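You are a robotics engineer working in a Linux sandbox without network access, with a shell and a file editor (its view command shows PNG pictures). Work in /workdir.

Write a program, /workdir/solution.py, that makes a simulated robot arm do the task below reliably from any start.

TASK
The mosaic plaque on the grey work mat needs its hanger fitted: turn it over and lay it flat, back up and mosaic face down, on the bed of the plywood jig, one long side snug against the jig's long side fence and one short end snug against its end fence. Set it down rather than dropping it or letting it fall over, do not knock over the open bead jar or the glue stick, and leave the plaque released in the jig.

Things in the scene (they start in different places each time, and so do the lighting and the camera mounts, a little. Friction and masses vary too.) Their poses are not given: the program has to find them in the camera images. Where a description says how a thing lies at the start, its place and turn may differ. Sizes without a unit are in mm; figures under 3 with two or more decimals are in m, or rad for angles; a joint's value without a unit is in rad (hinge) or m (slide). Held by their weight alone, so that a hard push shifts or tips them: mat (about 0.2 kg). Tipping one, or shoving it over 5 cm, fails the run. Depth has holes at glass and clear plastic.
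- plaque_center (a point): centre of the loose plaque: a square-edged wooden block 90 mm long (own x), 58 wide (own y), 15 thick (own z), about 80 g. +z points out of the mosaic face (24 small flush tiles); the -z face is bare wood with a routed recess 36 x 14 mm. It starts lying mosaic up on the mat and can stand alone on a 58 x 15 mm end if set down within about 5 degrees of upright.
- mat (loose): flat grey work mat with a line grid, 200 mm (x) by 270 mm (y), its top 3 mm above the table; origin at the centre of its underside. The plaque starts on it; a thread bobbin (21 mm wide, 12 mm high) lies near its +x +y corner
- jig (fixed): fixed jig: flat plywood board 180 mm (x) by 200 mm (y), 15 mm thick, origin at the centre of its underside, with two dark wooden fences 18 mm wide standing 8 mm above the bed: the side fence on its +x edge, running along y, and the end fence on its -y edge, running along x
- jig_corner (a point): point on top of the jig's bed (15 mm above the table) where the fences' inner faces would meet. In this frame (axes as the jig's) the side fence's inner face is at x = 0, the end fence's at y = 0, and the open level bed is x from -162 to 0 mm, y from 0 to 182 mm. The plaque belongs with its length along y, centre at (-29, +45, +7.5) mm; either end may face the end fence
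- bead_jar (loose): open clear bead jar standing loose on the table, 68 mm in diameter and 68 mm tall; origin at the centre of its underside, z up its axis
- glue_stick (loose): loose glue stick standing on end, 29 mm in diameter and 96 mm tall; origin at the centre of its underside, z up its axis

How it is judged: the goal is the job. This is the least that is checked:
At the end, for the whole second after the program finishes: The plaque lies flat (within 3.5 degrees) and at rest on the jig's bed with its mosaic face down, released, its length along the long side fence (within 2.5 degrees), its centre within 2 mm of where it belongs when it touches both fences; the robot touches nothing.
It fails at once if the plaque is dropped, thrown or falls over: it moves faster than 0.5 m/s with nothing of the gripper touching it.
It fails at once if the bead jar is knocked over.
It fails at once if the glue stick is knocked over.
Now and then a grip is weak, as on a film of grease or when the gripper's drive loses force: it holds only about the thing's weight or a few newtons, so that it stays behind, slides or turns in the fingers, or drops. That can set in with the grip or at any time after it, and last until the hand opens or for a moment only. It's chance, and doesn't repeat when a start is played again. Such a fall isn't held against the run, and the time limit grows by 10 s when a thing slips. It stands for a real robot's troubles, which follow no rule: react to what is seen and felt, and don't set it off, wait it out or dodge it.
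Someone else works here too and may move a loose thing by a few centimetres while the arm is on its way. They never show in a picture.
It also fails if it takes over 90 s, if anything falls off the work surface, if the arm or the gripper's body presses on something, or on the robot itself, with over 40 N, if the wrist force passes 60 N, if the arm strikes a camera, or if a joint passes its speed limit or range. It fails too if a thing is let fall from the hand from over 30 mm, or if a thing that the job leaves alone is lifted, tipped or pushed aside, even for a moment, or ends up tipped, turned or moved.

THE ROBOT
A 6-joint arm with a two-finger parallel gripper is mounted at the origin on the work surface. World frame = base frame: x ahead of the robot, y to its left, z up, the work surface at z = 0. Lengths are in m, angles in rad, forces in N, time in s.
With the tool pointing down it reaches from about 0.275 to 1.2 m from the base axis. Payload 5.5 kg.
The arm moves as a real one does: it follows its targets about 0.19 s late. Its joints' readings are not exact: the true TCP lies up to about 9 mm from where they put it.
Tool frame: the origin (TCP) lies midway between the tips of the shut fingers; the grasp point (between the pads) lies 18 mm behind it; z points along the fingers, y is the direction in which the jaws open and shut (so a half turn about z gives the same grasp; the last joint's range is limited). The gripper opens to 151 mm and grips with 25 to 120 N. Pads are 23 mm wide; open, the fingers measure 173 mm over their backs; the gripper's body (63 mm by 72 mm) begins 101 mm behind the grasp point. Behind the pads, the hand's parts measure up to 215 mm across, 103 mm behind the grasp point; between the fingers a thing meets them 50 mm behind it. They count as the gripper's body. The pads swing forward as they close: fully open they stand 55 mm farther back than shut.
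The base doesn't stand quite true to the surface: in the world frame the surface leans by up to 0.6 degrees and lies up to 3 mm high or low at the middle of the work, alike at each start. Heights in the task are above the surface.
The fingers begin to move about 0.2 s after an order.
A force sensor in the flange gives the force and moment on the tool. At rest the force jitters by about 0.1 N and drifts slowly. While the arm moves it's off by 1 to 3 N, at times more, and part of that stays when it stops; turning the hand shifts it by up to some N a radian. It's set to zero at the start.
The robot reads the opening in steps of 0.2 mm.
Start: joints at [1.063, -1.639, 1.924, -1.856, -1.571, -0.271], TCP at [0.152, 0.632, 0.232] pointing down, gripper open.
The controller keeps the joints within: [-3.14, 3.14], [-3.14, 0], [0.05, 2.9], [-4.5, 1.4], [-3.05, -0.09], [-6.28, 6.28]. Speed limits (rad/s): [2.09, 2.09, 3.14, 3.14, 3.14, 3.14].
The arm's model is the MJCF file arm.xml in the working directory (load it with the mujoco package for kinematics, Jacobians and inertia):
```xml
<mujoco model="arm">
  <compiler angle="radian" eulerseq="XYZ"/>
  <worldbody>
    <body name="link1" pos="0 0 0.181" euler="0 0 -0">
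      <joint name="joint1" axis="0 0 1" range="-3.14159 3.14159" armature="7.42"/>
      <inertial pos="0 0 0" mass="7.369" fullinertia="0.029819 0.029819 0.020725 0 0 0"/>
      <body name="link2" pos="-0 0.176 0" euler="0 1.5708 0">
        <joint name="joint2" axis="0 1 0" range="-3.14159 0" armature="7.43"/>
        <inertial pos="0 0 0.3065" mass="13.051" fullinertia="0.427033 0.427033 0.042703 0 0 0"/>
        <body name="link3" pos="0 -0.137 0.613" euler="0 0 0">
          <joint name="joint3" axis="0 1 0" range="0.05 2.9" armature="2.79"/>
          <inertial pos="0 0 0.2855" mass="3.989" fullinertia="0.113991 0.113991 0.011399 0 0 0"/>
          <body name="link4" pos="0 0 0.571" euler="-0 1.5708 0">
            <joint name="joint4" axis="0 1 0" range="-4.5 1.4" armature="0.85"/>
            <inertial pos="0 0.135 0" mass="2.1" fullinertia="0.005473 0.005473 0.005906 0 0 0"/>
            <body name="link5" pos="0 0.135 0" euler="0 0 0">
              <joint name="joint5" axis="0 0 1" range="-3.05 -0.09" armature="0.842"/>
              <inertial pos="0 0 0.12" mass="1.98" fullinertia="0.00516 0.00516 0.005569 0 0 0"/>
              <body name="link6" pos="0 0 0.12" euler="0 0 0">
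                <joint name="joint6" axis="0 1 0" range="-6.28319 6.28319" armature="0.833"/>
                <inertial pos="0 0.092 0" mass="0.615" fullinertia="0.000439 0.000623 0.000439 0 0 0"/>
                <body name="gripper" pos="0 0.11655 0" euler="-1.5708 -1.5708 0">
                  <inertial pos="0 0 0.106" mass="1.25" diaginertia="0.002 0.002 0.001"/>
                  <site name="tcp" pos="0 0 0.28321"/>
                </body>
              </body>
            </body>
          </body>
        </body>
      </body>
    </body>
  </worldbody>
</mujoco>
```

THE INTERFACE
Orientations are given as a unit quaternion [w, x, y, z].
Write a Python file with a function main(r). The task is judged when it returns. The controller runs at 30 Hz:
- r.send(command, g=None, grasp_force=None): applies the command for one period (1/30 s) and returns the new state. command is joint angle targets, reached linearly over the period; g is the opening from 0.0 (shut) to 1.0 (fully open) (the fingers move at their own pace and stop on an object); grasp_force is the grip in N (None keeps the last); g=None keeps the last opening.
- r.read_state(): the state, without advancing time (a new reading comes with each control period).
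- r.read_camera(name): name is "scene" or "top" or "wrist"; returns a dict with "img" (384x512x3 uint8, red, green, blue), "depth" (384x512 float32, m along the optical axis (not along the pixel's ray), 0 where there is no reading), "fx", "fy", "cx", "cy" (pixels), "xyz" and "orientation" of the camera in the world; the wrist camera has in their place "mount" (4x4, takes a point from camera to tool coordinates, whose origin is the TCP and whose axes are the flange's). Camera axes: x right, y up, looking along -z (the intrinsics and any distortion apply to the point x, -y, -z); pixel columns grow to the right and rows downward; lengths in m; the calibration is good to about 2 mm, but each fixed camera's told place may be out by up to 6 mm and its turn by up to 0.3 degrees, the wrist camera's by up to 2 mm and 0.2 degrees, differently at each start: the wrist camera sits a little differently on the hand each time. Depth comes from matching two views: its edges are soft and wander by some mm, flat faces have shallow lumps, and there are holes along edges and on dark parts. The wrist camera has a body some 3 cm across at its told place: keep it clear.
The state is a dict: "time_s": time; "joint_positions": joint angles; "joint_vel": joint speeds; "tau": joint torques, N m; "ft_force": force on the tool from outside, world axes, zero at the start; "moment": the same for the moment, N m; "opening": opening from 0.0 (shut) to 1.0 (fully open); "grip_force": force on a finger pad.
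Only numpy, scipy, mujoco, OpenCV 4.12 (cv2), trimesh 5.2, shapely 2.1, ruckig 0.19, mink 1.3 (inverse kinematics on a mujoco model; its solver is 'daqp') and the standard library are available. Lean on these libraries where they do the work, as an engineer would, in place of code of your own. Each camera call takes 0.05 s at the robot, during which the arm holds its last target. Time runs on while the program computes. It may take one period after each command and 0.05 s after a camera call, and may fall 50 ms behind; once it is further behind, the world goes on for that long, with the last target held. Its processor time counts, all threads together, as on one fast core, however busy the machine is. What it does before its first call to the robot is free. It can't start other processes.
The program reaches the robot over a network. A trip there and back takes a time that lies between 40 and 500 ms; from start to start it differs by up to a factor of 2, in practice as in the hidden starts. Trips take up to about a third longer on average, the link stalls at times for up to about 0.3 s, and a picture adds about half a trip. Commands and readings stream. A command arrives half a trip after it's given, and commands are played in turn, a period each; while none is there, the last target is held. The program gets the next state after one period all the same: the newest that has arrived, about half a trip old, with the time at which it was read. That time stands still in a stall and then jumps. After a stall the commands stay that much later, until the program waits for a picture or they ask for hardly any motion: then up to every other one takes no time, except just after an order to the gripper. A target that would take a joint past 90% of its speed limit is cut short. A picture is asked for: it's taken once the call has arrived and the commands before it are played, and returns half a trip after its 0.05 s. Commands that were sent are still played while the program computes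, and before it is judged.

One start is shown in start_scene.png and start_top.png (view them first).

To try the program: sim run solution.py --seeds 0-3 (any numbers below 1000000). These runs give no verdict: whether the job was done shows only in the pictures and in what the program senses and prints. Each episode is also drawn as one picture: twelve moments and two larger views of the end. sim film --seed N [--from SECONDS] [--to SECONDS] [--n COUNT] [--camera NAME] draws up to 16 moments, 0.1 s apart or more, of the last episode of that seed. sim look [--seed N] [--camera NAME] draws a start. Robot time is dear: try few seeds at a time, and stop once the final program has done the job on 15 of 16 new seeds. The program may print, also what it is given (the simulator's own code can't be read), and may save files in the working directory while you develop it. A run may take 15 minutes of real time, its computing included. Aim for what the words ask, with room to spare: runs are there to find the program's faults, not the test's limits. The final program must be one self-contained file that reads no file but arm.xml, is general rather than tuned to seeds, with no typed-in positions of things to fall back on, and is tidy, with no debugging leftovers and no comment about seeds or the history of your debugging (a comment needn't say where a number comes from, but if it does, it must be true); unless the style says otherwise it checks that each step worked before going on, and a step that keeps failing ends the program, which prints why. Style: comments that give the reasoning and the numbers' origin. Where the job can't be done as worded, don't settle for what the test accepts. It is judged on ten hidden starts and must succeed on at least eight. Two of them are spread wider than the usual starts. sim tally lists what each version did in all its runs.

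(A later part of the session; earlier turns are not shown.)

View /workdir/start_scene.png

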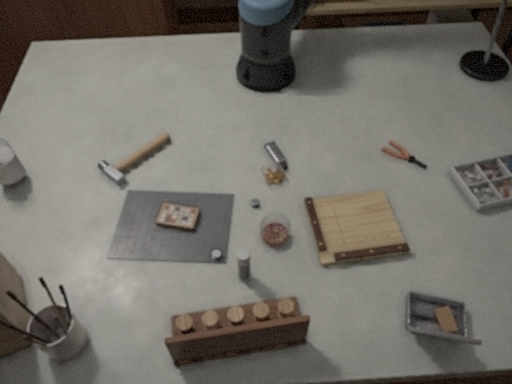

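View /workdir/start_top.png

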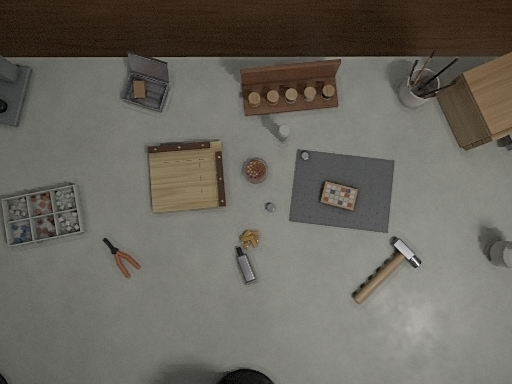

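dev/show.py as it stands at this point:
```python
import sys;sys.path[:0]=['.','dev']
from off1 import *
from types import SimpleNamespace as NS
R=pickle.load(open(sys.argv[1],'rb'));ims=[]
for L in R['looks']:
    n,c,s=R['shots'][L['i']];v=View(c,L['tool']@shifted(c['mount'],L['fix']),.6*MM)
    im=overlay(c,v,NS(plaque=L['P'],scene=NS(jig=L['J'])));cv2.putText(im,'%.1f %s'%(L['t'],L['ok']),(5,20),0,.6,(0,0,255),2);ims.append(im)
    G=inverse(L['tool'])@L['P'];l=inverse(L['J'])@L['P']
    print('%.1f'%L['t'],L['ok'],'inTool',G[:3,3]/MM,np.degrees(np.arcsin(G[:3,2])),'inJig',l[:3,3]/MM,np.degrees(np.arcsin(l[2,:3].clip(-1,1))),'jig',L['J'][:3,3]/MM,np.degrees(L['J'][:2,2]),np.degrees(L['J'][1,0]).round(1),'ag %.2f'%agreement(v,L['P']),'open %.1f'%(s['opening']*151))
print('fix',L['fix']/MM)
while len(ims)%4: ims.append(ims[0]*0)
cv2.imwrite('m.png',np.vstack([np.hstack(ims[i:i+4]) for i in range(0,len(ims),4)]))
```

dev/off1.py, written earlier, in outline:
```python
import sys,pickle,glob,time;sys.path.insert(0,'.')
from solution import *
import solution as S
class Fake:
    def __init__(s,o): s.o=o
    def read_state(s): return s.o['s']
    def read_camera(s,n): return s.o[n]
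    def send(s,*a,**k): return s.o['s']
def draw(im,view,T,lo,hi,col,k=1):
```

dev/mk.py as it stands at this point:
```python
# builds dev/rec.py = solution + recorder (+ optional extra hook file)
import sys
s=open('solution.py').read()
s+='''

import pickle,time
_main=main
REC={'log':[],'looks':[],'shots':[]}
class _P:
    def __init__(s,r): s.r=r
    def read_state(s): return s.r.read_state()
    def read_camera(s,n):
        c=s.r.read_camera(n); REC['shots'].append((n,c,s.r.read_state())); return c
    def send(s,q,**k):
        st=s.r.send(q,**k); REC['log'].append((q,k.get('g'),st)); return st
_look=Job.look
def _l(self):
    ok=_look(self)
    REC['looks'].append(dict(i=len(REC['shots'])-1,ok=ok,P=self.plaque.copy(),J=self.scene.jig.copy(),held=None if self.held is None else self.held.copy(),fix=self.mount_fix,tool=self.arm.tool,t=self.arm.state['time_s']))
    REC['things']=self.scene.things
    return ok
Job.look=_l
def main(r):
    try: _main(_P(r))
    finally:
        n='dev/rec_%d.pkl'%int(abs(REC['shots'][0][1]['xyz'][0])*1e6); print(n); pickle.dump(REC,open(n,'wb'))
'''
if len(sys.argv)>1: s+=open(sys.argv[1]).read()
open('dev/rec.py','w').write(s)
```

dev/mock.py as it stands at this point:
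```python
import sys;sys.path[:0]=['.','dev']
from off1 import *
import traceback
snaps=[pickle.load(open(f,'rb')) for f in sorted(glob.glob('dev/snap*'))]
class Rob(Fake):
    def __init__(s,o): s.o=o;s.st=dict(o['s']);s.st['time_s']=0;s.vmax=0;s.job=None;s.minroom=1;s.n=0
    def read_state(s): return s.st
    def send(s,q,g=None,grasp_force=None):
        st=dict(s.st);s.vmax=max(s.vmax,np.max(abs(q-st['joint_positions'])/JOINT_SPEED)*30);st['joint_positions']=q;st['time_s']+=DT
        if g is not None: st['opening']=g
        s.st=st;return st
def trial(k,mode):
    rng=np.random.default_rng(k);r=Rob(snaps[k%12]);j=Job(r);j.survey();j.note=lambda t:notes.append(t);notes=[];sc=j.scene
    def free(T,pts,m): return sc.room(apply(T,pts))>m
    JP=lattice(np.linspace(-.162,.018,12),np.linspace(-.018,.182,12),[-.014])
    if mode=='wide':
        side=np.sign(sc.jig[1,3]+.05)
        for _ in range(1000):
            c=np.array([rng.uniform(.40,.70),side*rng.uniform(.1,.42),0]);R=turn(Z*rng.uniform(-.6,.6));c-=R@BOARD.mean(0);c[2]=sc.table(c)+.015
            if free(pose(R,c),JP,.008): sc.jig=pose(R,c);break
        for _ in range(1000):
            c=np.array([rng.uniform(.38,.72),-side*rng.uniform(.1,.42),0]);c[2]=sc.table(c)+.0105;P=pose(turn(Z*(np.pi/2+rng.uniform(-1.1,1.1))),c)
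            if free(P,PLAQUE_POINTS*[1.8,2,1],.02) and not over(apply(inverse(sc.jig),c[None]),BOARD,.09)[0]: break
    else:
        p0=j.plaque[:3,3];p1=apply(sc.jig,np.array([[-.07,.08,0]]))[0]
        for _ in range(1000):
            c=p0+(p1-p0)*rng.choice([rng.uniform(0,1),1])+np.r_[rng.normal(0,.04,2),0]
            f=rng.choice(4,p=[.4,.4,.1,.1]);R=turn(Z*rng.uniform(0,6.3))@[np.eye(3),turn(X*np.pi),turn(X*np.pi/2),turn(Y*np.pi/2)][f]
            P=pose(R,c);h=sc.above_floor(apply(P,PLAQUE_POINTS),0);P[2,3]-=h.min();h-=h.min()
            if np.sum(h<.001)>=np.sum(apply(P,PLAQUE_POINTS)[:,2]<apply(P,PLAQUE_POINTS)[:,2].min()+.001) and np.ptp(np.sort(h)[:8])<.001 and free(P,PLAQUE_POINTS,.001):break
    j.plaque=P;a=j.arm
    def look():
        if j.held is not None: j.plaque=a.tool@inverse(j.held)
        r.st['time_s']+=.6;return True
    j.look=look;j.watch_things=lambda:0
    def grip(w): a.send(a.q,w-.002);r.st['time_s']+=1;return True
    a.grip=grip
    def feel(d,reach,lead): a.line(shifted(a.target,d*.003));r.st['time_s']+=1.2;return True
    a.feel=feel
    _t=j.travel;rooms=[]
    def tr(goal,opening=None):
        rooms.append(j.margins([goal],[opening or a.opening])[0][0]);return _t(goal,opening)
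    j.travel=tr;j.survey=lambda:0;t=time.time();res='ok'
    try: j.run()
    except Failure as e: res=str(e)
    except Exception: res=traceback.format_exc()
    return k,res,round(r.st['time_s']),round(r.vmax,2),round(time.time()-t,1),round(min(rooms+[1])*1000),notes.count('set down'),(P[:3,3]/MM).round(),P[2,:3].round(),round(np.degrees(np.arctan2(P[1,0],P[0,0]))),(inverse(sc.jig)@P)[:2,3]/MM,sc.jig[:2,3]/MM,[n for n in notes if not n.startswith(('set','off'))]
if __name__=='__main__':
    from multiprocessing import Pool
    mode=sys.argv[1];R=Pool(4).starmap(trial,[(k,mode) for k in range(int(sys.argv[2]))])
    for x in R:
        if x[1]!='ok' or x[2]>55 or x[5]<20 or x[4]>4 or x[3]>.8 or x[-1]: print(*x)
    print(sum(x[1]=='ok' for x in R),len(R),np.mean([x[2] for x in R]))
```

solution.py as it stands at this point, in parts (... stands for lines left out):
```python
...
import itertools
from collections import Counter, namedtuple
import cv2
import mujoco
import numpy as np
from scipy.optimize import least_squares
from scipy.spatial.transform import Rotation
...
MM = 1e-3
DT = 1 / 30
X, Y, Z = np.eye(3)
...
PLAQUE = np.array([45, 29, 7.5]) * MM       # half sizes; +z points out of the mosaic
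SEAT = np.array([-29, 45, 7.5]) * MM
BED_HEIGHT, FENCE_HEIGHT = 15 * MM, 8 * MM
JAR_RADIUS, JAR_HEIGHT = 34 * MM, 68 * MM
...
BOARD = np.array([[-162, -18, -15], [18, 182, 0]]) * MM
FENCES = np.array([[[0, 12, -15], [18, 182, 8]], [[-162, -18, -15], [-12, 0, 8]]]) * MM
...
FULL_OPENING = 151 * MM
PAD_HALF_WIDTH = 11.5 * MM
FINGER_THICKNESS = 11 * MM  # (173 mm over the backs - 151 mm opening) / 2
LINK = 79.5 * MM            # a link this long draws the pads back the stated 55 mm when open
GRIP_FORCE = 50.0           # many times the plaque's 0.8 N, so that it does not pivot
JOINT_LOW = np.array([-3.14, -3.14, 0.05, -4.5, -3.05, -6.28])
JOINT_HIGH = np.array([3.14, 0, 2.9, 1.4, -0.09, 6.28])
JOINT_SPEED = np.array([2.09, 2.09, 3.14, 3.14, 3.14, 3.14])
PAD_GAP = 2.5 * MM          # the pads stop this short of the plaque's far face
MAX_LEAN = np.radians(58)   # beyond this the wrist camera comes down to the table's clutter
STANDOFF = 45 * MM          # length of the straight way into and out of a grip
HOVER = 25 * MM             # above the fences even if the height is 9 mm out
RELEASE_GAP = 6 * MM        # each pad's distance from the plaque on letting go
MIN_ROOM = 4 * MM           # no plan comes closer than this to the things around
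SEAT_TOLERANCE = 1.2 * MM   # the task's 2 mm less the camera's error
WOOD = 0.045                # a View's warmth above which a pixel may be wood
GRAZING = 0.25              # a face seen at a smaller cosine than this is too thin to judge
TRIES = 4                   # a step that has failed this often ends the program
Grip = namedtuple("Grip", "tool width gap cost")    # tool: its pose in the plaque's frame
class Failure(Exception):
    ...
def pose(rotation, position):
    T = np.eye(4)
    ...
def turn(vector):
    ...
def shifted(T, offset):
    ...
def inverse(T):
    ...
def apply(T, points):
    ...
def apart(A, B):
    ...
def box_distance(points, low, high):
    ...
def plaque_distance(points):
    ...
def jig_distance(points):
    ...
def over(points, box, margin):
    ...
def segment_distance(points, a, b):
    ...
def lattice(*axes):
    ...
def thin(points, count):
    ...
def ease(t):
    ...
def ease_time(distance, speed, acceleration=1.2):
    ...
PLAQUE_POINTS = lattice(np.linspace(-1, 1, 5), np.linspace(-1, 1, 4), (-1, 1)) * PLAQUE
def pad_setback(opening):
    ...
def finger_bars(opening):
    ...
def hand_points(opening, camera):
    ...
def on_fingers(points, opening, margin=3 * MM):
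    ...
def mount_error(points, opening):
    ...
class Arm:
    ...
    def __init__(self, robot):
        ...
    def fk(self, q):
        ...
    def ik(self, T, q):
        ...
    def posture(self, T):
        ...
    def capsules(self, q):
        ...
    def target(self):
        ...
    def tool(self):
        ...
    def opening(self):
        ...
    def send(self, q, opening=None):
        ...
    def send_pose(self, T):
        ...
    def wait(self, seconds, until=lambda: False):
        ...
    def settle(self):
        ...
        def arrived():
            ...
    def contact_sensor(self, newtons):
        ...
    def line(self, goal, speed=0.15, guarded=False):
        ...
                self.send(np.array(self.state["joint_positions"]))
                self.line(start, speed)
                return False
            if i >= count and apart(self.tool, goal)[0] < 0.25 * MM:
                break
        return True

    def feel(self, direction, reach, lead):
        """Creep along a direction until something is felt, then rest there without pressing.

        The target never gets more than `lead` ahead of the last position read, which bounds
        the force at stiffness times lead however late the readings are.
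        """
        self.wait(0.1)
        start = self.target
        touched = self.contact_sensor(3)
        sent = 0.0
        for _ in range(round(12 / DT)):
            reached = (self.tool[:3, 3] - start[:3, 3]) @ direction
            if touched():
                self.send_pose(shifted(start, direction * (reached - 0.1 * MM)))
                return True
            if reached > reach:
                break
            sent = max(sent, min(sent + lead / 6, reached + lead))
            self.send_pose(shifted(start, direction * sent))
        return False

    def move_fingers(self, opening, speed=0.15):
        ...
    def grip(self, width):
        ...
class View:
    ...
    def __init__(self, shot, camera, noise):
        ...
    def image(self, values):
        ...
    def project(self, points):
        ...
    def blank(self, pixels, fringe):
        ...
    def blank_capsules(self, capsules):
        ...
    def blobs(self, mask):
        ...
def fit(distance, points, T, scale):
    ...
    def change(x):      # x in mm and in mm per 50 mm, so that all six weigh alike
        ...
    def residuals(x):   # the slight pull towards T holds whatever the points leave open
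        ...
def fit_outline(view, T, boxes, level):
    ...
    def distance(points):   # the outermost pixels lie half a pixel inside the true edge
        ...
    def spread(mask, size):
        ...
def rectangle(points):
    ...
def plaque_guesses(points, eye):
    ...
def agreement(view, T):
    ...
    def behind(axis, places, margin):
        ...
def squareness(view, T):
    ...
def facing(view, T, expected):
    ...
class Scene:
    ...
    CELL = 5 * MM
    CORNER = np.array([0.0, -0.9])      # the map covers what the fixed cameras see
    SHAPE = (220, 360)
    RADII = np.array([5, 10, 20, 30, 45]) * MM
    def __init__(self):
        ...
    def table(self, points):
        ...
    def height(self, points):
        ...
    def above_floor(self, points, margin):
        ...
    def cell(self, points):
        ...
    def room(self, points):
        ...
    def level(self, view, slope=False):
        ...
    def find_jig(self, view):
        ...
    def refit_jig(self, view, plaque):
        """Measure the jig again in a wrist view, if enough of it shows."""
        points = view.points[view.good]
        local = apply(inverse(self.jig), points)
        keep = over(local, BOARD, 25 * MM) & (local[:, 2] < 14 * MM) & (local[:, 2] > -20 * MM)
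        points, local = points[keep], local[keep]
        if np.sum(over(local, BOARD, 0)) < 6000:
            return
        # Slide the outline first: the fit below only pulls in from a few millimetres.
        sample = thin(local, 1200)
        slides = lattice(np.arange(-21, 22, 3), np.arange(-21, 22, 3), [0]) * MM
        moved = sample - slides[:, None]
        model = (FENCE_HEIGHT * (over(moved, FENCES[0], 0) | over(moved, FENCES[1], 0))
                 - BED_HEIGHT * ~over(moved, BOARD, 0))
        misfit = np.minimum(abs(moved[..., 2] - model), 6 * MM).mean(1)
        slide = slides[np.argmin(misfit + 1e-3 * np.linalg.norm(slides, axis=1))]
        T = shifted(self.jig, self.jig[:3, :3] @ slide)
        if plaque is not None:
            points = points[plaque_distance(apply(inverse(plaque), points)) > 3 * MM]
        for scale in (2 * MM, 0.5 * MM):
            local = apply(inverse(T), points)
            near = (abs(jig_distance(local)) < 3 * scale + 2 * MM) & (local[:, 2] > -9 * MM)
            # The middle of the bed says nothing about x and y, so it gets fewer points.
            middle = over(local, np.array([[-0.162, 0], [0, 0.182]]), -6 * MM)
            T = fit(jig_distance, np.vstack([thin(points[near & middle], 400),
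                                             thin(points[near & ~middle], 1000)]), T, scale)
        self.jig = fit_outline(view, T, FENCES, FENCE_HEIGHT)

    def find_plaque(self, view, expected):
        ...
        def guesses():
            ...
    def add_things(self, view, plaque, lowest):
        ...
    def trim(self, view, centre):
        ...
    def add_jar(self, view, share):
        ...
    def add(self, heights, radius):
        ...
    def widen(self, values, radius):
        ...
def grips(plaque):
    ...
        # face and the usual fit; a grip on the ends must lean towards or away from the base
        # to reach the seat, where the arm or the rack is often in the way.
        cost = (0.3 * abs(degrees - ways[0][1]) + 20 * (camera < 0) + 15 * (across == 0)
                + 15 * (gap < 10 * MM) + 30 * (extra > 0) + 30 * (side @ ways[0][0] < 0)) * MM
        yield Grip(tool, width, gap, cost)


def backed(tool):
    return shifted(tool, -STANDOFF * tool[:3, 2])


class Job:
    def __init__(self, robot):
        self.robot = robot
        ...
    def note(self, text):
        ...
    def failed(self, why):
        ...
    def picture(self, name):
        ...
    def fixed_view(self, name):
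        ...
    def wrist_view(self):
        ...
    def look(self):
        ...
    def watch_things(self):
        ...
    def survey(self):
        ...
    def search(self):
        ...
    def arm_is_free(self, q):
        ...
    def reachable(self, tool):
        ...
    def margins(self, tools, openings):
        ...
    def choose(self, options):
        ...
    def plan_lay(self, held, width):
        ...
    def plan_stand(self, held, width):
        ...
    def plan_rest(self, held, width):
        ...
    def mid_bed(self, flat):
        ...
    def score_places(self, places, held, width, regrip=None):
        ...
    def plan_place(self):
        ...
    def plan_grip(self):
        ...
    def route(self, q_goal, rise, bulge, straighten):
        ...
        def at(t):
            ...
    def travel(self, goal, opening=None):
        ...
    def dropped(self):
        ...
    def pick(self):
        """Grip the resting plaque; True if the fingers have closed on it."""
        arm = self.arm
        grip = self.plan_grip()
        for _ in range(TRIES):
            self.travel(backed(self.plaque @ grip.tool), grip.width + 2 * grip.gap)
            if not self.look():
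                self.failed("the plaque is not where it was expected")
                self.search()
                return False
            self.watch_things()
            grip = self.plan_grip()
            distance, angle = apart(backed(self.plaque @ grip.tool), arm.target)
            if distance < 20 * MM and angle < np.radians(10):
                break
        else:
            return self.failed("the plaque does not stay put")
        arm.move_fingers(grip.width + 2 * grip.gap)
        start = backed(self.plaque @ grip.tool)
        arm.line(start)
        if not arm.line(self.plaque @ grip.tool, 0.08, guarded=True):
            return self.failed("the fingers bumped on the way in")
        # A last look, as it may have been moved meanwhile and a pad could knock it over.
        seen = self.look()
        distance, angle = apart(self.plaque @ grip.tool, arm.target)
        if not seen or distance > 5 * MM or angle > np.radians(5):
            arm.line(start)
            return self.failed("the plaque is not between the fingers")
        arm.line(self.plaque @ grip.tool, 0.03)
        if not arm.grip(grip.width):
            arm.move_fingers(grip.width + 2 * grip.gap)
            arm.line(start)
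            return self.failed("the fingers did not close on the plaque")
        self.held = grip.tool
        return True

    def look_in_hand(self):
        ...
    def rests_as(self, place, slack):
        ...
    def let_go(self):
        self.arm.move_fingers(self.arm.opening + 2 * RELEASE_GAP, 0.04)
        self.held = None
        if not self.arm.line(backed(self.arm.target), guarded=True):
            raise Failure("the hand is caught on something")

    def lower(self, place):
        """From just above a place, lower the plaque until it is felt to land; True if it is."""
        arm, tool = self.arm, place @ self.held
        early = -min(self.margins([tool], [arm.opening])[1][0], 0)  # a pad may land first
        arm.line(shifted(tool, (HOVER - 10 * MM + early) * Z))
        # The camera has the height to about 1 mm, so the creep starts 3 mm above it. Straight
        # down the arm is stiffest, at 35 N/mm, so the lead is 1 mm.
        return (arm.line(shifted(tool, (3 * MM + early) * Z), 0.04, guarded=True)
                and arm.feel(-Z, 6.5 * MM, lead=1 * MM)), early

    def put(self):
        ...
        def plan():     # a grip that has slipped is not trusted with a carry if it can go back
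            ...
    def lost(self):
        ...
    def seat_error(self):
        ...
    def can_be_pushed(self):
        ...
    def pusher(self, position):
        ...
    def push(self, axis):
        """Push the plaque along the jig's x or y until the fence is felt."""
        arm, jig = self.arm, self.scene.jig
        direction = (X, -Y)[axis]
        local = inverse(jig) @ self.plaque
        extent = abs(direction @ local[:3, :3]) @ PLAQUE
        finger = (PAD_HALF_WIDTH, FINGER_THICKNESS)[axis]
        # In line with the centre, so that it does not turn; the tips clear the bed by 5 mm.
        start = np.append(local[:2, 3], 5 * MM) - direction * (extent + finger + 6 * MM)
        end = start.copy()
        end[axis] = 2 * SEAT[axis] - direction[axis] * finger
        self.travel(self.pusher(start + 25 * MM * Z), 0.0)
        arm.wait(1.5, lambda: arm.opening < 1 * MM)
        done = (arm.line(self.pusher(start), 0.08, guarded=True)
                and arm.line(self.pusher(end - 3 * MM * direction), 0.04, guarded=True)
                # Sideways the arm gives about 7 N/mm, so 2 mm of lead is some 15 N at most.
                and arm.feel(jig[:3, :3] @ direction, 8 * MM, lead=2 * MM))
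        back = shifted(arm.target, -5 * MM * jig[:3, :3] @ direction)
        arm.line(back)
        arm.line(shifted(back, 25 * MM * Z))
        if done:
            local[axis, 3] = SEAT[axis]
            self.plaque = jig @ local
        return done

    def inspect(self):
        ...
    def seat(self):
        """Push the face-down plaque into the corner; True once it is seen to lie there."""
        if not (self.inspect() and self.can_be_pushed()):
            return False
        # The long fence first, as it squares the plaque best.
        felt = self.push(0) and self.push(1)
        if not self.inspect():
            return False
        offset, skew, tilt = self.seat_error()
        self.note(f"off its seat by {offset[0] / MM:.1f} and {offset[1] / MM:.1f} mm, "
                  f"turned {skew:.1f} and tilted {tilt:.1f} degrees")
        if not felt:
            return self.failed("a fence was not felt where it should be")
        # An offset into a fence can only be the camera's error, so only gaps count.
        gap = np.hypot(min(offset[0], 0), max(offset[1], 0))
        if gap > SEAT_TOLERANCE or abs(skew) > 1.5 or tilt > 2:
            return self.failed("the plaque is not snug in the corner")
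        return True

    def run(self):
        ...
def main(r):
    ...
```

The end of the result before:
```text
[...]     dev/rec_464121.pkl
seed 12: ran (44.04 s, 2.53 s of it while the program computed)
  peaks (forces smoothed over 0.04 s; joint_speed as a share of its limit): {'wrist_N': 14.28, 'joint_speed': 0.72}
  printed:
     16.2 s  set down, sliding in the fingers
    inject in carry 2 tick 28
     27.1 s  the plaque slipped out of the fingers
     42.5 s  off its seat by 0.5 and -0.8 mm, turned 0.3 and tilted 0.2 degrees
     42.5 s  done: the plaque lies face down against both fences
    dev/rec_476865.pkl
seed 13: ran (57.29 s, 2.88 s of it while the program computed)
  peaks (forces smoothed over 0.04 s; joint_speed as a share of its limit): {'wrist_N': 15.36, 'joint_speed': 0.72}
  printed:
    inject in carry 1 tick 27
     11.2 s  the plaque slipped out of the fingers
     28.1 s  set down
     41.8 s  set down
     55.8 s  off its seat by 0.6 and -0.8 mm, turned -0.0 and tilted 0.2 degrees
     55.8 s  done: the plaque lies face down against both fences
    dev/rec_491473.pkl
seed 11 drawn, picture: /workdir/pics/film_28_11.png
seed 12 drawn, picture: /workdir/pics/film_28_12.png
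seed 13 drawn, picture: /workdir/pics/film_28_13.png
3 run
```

```bash
cd /workdir; python dev/show.py dev/rec_476865.pkl;python dev/show.py dev/rec_491473.pkl
```

View /workdir/pics/film_28_13.png

View /workdir/m.png

```text
3.9 True inTool [-10.4   4.9  20.7] [ 42.9   2.4 -47. ] inJig [ 26.  520.1  -5. ] [ 0.7  0.1 89.3] jig [ 506.3 -388.3   16.9] [-0.8 -0.3] -0.5 ag 1.00 open 88.0
6.1 True inTool [-7.7 -0.1 -8.3] [ 44.9   0.  -45.1] inJig [ 25.9 520.7  -5.1] [ 0.6  0.1 89.4] jig [ 506.3 -388.3   16.8] [-0.8 -0.3] -0.5 ag 1.00 open 88.0
8.2 True inTool [-8.5 -0.2 -9.1] [ 44.9  -0.1 -45.1] inJig [ 26.  520.4  19.7] [ 0.5  0.1 89.5] jig [ 506.3 -388.3   16.6] [-0.8 -0.3] -0.5 ag 1.00 open 56.3
11.2 True inTool [-8.2 -0.7 -9. ] [ 44.9  -0.  -45.1] inJig [-67.9  98.6  65.3] [89.3  0.2  0.6] jig [ 510.3 -391.3   22. ] [-0.6  0.3] 0.4 ag 0.99 open 56.3
16.2 True inTool [-11.5  -0.7 -10.3] [ 43.   -0.1 -47. ] inJig [-65.5  95.4  44.3] [87.9  0.9  1.9] jig [ 510.6 -393.4   21.7] [-0.7  0.4] 0.3 ag 1.00 open 56.1
20.9 True inTool [-4.5  1.8 34. ] [-43.3   0.1  46.7] inJig [-63.7  93.6  44.8] [89.6 -0.1  0.3] jig [ 507.9 -394.9   20.3] [-0.7  0.5] 0.7 ag 0.99 open 88.0
23.0 True inTool [-8.8 -0.3 -8.9] [-44.7   0.1  45.3] inJig [-63.5  93.8  45.4] [89.5 -0.5  0. ] jig [ 507.7 -394.6   20.4] [-0.7  0.5] 0.6 ag 1.00 open 88.0
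25.2 True inTool [-8.  -0.8 -8.2] [-44.8   0.1  45.2] inJig [-62.8  95.8  69.4] [89.4 -0.6 -0.2] jig [ 507.9 -396.5   20.8] [-0.8  0.5] 0.4 ag 1.00 open 55.4
28.3 False inTool [-71.3  10.5  -7.8] [-45.4   0.3 -44.6] inJig [-62.9  95.8  65.4] [89.4 -0.6 -0.2] jig [ 507.9 -396.5   24.7] [-0.8  0.5] 0.4 ag 0.12 open 0.0
30.6 True inTool [ 22.5  -1.3 103.5] [ 0.6  0.1 89.4] inJig [-55.5  62.1   7.4] [  0.1   0.3 -89.7] jig [ 509.2 -394.9   23.2] [-0.7  0.4] 0.6 ag 0.99 open 90.6
32.5 True inTool [46.4  0.5 30.6] [-0.1  0.1 89.8] inJig [-55.9  61.7   7.4] [  0.1  -0.  -89.9] jig [ 508.8 -395.2   22.6] [-0.6  0.4] 0.4 ag 0.99 open 0.0
42.5 True inTool [46.9  1.  30. ] [-0.1  0.1 89.8] inJig [-28.5  44.2   7.4] [  0.2   0.2 -89.8] jig [ 508.3 -395.4   22.5] [-0.6  0.4] 0.3 ag 0.99 open 0.0
fix [-0.9  0.9 -0. ]
4.9 True inTool [-12.9  -3.   31.8] [ 38.9   4.5 -50.7] inJig [-206.5 -304.1   -9. ] [ 0.1 -0.7 89.3] jig [635.4  58.9  21.3] [-0.1  0.5] 8.6 ag 1.00 open 88.0
7.1 True inTool [-8.2 -0.1 -8.5] [ 45.   -0.2 -45. ] inJig [-206.6 -304.    -8.9] [ 0.1 -0.9 89.1] jig [635.4  58.9  20.8] [-0.1  0.5] 8.6 ag 0.99 open 88.0
9.2 True inTool [-8.3  0.  -8.7] [ 45.2   0.1 -44.8] inJig [-206.6 -304.2   15.7] [-0.1 -0.8 89.2] jig [635.4  58.9  20.6] [-0.1  0.5] 8.6 ag 1.00 open 55.6
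12.2 False inTool [-233.   123.8  262.4] [-36.  -19.3 -47.6] inJig [-197.6 -305.6   20.9] [-0.7  0.1 89.3] jig [635.2  55.2  22.1] [-0.9 -0.3] 7.1 ag 0.00 open 0.0
14.6 True inTool [ 21.6   5.6 128.1] [ -1.1  -0.1 -88.9] inJig [-211.8 -147.2   -4.5] [-0.1  0.2 89.8] jig [636.5  50.8  23. ] [-0.9  0.5] 9.2 ag 0.99 open 90.6
18.2 True inTool [-11.5  -0.9  37.2] [ 44.8   0.2 -45.2] inJig [-196.5 -166.    -4.7] [-0.1 -0.1 89.9] jig [632.1  51.8  20.3] [-0.9  0.4] 4.9 ag 1.00 open 88.0
20.3 True inTool [-7.7  0.2 -8.6] [ 44.9  -0.  -45.1] inJig [-196.4 -165.6   -4.5] [-0.2 -0.1 89.8] jig [632.1  51.8  20.1] [-0.9  0.4] 4.9 ag 1.00 open 88.0
22.4 True inTool [-8.1  0.1 -8.5] [ 45.3   0.1 -44.7] inJig [-199.  -159.8   20.2] [ 0.2 -0.2 89.7] jig [631.4  50.9  20.5] [-1.   0.2] 6.3 ag 0.99 open 55.6
25.3 True inTool [-7.7 -0.1 -8.2] [ 45.2  -0.1 -44.8] inJig [-67.3  90.2  67.5] [89.1  0.8 -0.3] jig [634.   57.3  21.7] [-0.9 -0.2] 6.9 ag 1.00 open 55.6
28.1 True inTool [-8.  -0.2 -8.4] [ 45.2   0.  -44.8] inJig [-64.9  98.8  45.2] [89.1  0.9 -0.1] jig [634.6  53.6  21.3] [-0.8 -0.3] 7.0 ag 0.99 open 55.6
32.3 True inTool [-2.2  1.2 32.4] [-44.4   0.   45.6] inJig [-64.2  94.3  45. ] [89.7  0.3  0. ] jig [630.8  50.6  21.1] [-0.8  0.5] 6.7 ag 0.99 open 88.0
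34.5 True inTool [-7.9 -0.8 -8.3] [-44.9   0.1  45.1] inJig [-63.3  94.1  44.5] [89.4 -0.6 -0. ] jig [631.3  51.5  21.2] [-0.9  0.5] 7.1 ag 1.00 open 88.0
36.7 True inTool [-8.3 -0.2 -8.6] [-44.9   0.1  45.1] inJig [-63.5  97.3  69.1] [89.4 -0.5 -0.1] jig [632.4  48.7  21.5] [-0.9  0.5] 7.0 ag 1.00 open 55.6
38.9 True inTool [-8.6  0.2 -8.8] [-45.    0.1  45. ] inJig [-54.   46.3  31.4] [ -0.3  -0.1 -89.7] jig [632.4  54.5  22.1] [-0.8  0.1] 6.8 ag 1.00 open 55.6
41.8 True inTool [-7.8  0.4 -8.1] [-45.  -0.  45.] inJig [-52.9  49.9   7.5] [ -0.1   0.1 -89.9] jig [632.4  55.6  21.9] [-0.7  0. ] 7.0 ag 0.98 open 55.6
46.4 True inTool [47.1  2.2 28.8] [ 0.3  0.3 89.6] inJig [-53.1  51.    7.5] [ -0.1  -0.1 -89.9] jig [632.9  51.9  23.7] [-1.1  0.2] 6.6 ag 0.99 open 0.0
55.8 True inTool [47.5  1.1 30.1] [ 0.  -0.1 89.9] inJig [-28.4  44.2   7.5] [  0.1   0.1 -89.8] jig [632.7  51.7  23.5] [-1.   0.3] 6.6 ag 1.00 open -0.0
fix [-0.2 -0.3 -0. ]
```

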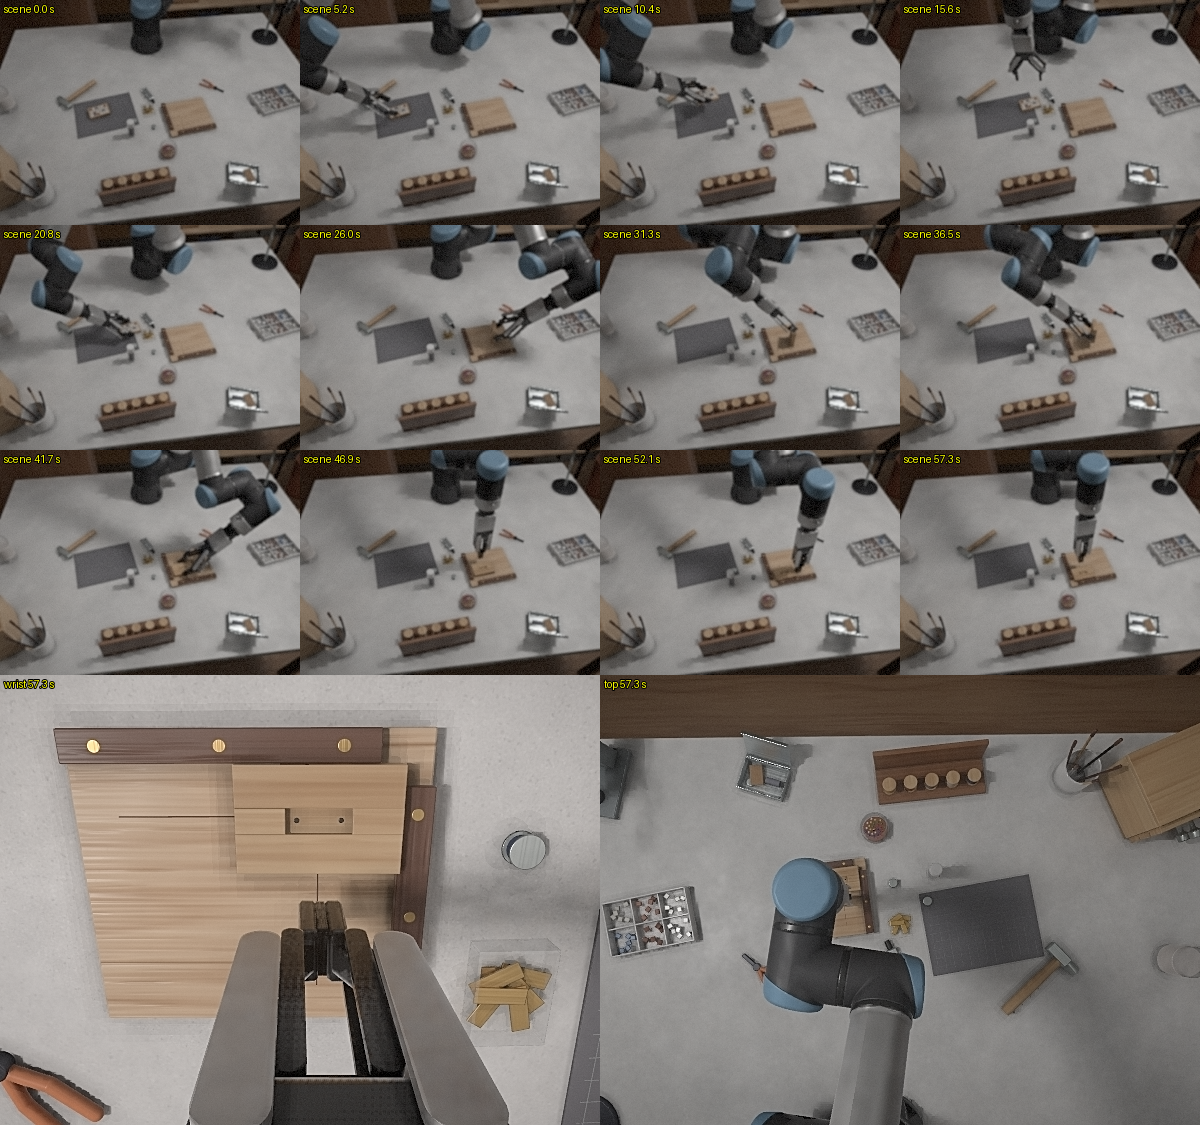

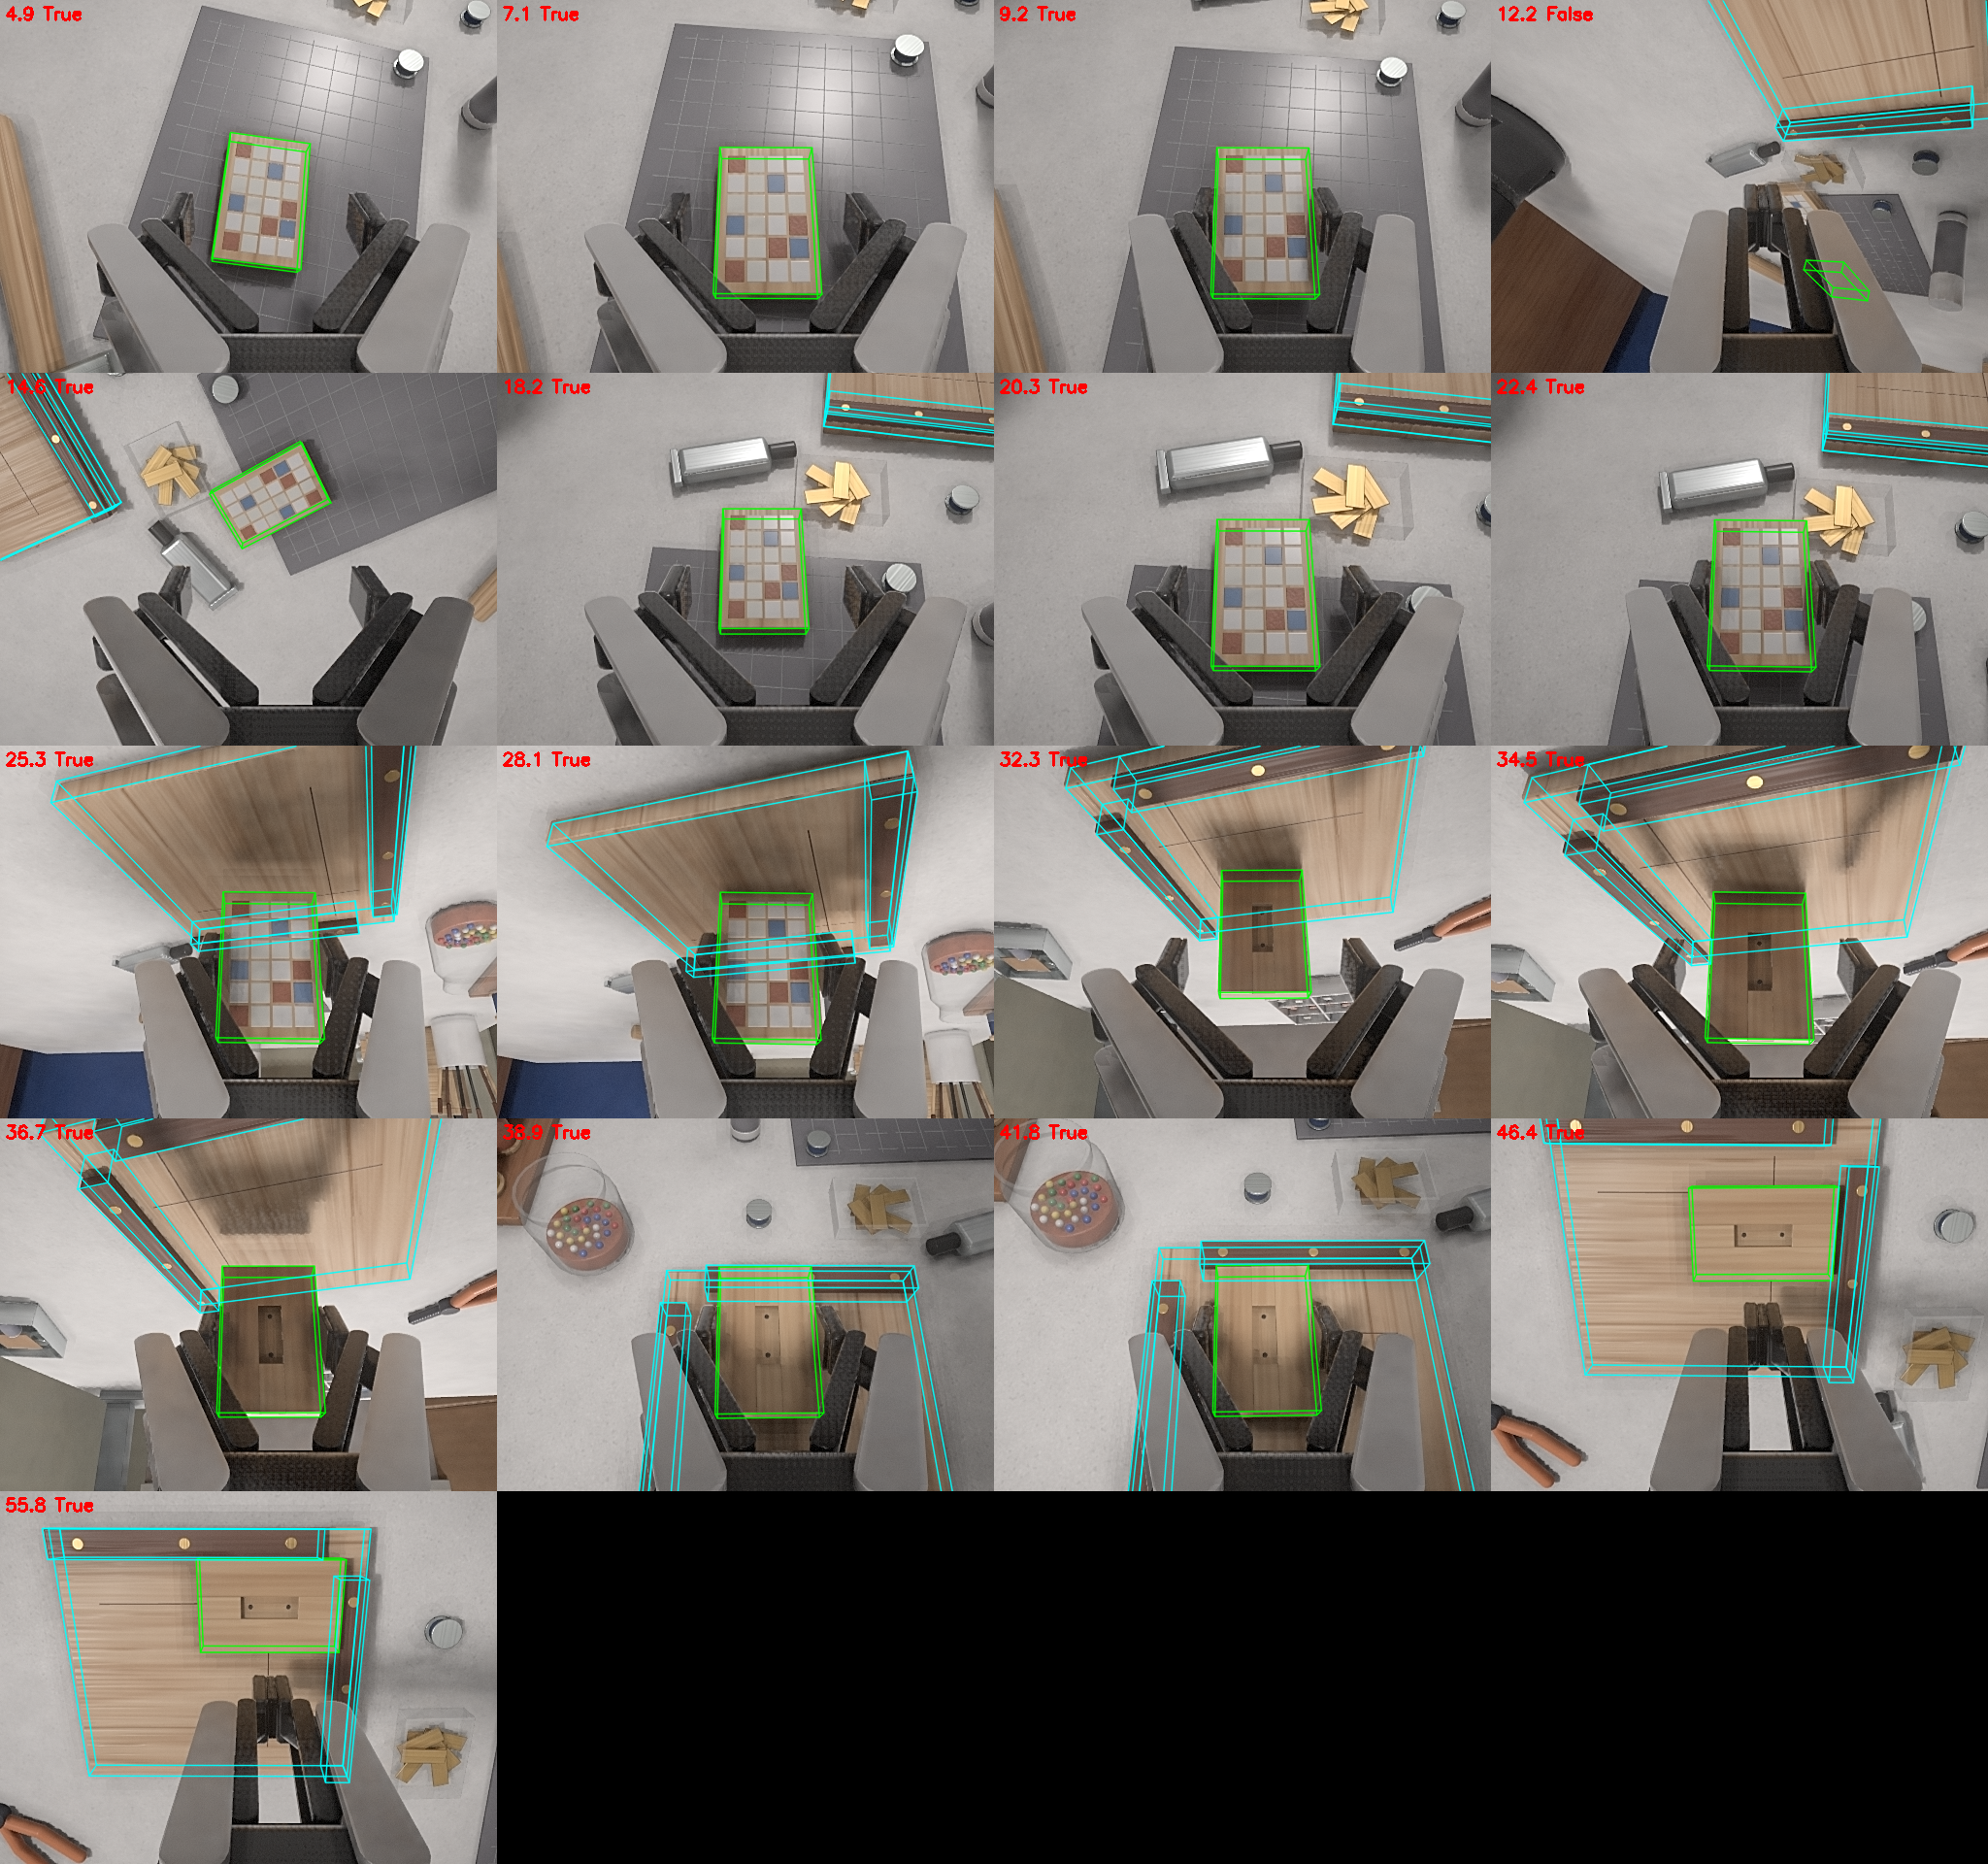

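```bash
cd /workdir; cat > dev/a6.py <<'E'
import sys;sys.path[:0]=['.','dev']
from off1 import *
np.set_printoptions(precision=2)
for f in sorted(glob.glob('dev/rec_*.pkl')):
    R=pickle.load(open(f,'rb'));a=Arm(Fake({'s':R['log'][0][2]}));L=R['log']
    z=np.array([a.fk(q)[:3,3] for q,_,_ in L]);zm=np.array([a.fk(s['joint_positions'])[:3,3] for *_,s in L]);M=np.array([s['moment'] for *_,s in L]);t=np.array([s['time_s'] for *_,s in L])
    d=np.diff(z,axis=0);st=[i for i in range(3,len(d)-3) if abs(d[i,2]+1/6000)<1.5e-5 and np.abs(d[i-2:i]).max()<2e-5]
    for i in st:
        e=i+np.argmax(d[i:,2]>1e-4) if True else 0
        e=min(e,i+100);m=np.linalg.norm(M[i:e+1]-M[i],axis=1);dz=(z[i,2]-zm[i:e+1,2])/MM
        k=np.argmax(m>.15);print(f[8:14],'%.1f'%t[i],'first>.15 at %.1f mm'%dz[k],'noise before',m[:max(k-3,1)].max().round(2),m[k:k+16:2])
E
python dev/a6.py
```

```text
454136 13.7 first>.15 at 22.3 mm noise before 0.12 [0.24]
454136 15.5 first>.15 at 2.8 mm noise before 0.02 [0.22]
454136 29.6 first>.15 at 3.1 mm noise before 0.02 [0.22]
457231 11.4 first>.15 at 3.0 mm noise before 0.02 [0.62 1.35]
457231 17.5 first>.15 at 33.6 mm noise before 0.06 [3.62 2.46 2.45]
457231 24.1 first>.15 at 3.2 mm noise before 0.03 [0.58 1.41]
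458264 14.0 first>.15 at 2.6 mm noise before 0.02 [0.5  1.82]
458264 31.1 first>.15 at 3.0 mm noise before 0.02 [0.95]
464121 11.4 first>.15 at 24.7 mm noise before 0.14 [0.66 1.24]
464121 13.1 first>.15 at 3.0 mm noise before 0.02 [0.66 1.24]
467245 15.1 first>.15 at 2.7 mm noise before 0.06 [1.07]
467245 29.9 first>.15 at 3.1 mm noise before 0.11 [0.81]
467565 10.6 first>.15 at 24.4 mm noise before 0.04 [1.15]
467565 12.2 first>.15 at 2.5 mm noise before 0.02 [1.15]
467565 25.5 first>.15 at 3.1 mm noise before 0.03 [0.51 1.03]
468624 12.9 first>.15 at 2.6 mm noise before 0.03 [0.88 0.87 0.81 0.77 0.77 0.76 0.74 0.74]
468624 27.9 first>.15 at 2.8 mm noise before 0.02 [0.27]
474880 13.6 first>.15 at 3.2 mm noise before 0.03 [1.25]
474880 27.9 first>.15 at 2.9 mm noise before 0.03 [0.16 1.39]
474880 28.7 first>.15 at 0.5 mm noise before 0.02 [0.18 1.41]
476865 12.8 first>.15 at 3.1 mm noise before 0.03 [0.38 0.76 0.92 0.92 0.93 0.91 0.93 0.92]
481647 12.2 first>.15 at 22.5 mm noise before 0.14 [0.91]
481647 13.8 first>.15 at 2.7 mm noise before 0.02 [0.89]
481647 25.0 first>.15 at 22.8 mm noise before 0.09 [0.29 1.61]
481647 26.6 first>.15 at 3.0 mm noise before 0.02 [0.26 1.58]
489211 16.0 first>.15 at 2.8 mm noise before 0.02 [1.11]
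489211 30.0 first>.15 at 3.0 mm noise before 0.02 [1.69]
491473 25.1 first>.15 at 22.9 mm noise before 0.11 [0.84]
491473 26.7 first>.15 at 3.4 mm noise before 0.03 [0.81]
491473 27.0 first>.15 at 2.2 mm noise before 0.03 [0.81]
491473 40.5 first>.15 at 3.0 mm noise before 0.03 [0.19 1.48]
491473 41.4 first>.15 at -0.0 mm noise before 0.0 [0.19 1.48]
493967 15.9 first>.15 at 2.9 mm noise before 0.04 [0.58 1.64]
493967 30.5 first>.15 at 3.0 mm noise before 0.04 [1.02]
494394 11.2 first>.15 at 25.9 mm noise before 0.11 [0.62 1.16]
494394 13.0 first>.15 at 3.0 mm noise before 0.04 [0.62 1.16]
494394 27.5 first>.15 at 3.2 mm noise before 0.03 [0.42 1.02]
```

```bash
cd /workdir; python - <<'E'
s=open('solution.py').read()
def rep(a,b):
    global s
    assert s.count(a)==1,(s.count(a),a);s=s.replace(a,b)
def between(a,b,new):
    global s
    i=s.index(a);j=s.index(b,i);s=s[:i]+new+s[j:]
rep("def feel(self, direction, reach, lead):","def feel(self, direction, reach, lead, newtons):")
rep("self.contact_sensor(3)","self.contact_sensor(newtons)")
rep("""        # down the arm is stiffest, at 35 N/mm, so the lead is 1 mm.
""","""        # down the arm is stiffest, at 35 N/mm, so the lead is 1 mm. Even a weak grip passes
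        # on 1 N before it slides.
""")
rep("Even a weak grip passes\n        # on 1 N before it slides.","The touch is light so\n        # that it is mostly felt before a weak grip slides.")
rep("arm.feel(-Z, 6.5 * MM, lead=1 * MM)","arm.feel(-Z, 5.5 * MM, lead=1 * MM, newtons=1)")
rep("""                # Sideways the arm gives about 7 N/mm, so 2 mm of lead is some 15 N at most.
                and arm.feel(jig[:3, :3] @ direction, 8 * MM, lead=2 * MM))""","""                # Sideways the arm gives about 7 N/mm, so 2 mm of lead adds some 15 N. The
                # plaque weighs 0.8 N, so 3 N cannot be its friction.
                and arm.feel(jig[:3, :3] @ direction, 8 * MM, lead=2 * MM, newtons=3))""")
rep("""        if not self.arm.line(backed(self.arm.target), guarded=True):
            raise Failure("the hand is caught on something")
""","""        self.arm.line(backed(self.arm.target))
""")
rep("""def backed(tool):
    return shifted(tool, -STANDOFF * tool[:3, 2])""","""def backed(tool, distance=STANDOFF):
    return shifted(tool, -distance * tool[:3, 2])""")
between("        if not arm.line(self.plaque @ grip.tool, 0.08","        if not arm.grip(","""        # A last look, as it may have been moved meanwhile. From 14 mm back the open pads
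        # still pass over a lying plaque.
        if not (arm.line(backed(self.plaque @ grip.tool, 14 * MM), 0.08, guarded=True)
                and self.look()):
            arm.line(start)
            return self.failed("the way in to the plaque is not clear")
        distance, angle = apart(backed(self.plaque @ grip.tool, 14 * MM), arm.target)
        if (distance > 5 * MM or angle > np.radians(5)
                or not arm.line(self.plaque @ grip.tool, 0.04, guarded=True)):
            arm.line(start)
            return self.failed("the plaque is not between the fingers")
""")
rep("""        if done:
            local[axis, 3] = SEAT[axis]
            self.plaque = jig @ local
        return done
""","""        if done:
            local[axis, 3] = SEAT[axis]
            self.plaque = jig @ local
        return done
""")
rep("felt = self.push(0) and self.push(1)","felt = self.push(0) and self.look() and self.can_be_pushed() and self.push(1)")
rep("""        if np.sum(over(local, BOARD, 0)) < 6000:
            return
""","""        shown = local[over(local, BOARD, 0), :2]
        if len(shown) < 6000 or np.ptp(shown, axis=0).min() < 0.11:
            return
""")
open('solution.py','w').write(s)
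E
sed -i 's/def feel(d,reach,lead)/def feel(d,reach,lead,newtons)/' dev/mock.py
cat > dev/hook_weak.py <<'E'

_put=Job.put; INJ={'n':0}; _sv=Job.survey
def _survey(self):
    _sv(self); self.plaque=shifted(self.plaque,[.03,-.025,0])@pose(turn(Z*.3),0*Z)
Job.survey=_survey
def _p(self):
    INJ['n']+=1
    k=int(abs(REC['shots'][0][1]['xyz'][0])*1e6)
    if INJ['n'] in (1,3):
        w=(58.05,57.95,57.85)[k%3]; print('loosen to',w)
        for i in range(15): self.arm.send(self.arm.q,w*MM)
        print('force',self.arm.state['grip_force'])
    return _put(self)
Job.put=_p
E
python dev/mk.py dev/hook_weak.py; sim run dev/rec.py --seeds 14-16
```

```text
seed 14: ran (44.99 s, 3.09 s of it while the program computed)
  peaks (forces smoothed over 0.04 s; joint_speed as a share of its limit): {'wrist_N': 15.73, 'joint_speed': 0.72}
  printed:
    loosen to 57.85
    force 4.547199457883835
     15.4 s  set down
     29.3 s  set down
     43.5 s  off its seat by -0.1 and -0.9 mm, turned 0.1 and tilted 0.2 degrees
     43.5 s  done: the plaque lies face down against both fences
    dev/rec_488402.pkl
seed 15: ran (50.06 s, 2.55 s of it while the program computed)
  peaks (forces smoothed over 0.04 s; joint_speed as a share of its limit): {'wrist_N': 18.18, 'joint_speed': 0.71}
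  printed:
    loosen to 57.95
    force 2.3064328730106354
     17.3 s  set down
     32.6 s  set down
     48.5 s  off its seat by 0.4 and -0.5 mm, turned -0.2 and tilted 0.2 degrees
     48.5 s  done: the plaque lies face down against both fences
    dev/rec_464614.pkl
seed 16: ran (45.71 s, 2.86 s of it while the program computed)
  peaks (forces smoothed over 0.04 s; joint_speed as a share of its limit): {'wrist_N': 14.25, 'joint_speed': 0.65}
  printed:
    loosen to 58.05
    force 0.6665441114455462
     16.8 s  set down
     30.4 s  set down
     44.1 s  off its seat by 0.4 and -0.1 mm, turned 0.0 and tilted 0.1 degrees
     44.1 s  done: the plaque lies face down against both fences
    dev/rec_468126.pkl
seed 14 drawn, picture: /workdir/pics/film_31_14.png
seed 15 drawn, picture: /workdir/pics/film_31_15.png
seed 16 drawn, picture: /workdir/pics/film_31_16.png
3 run
```

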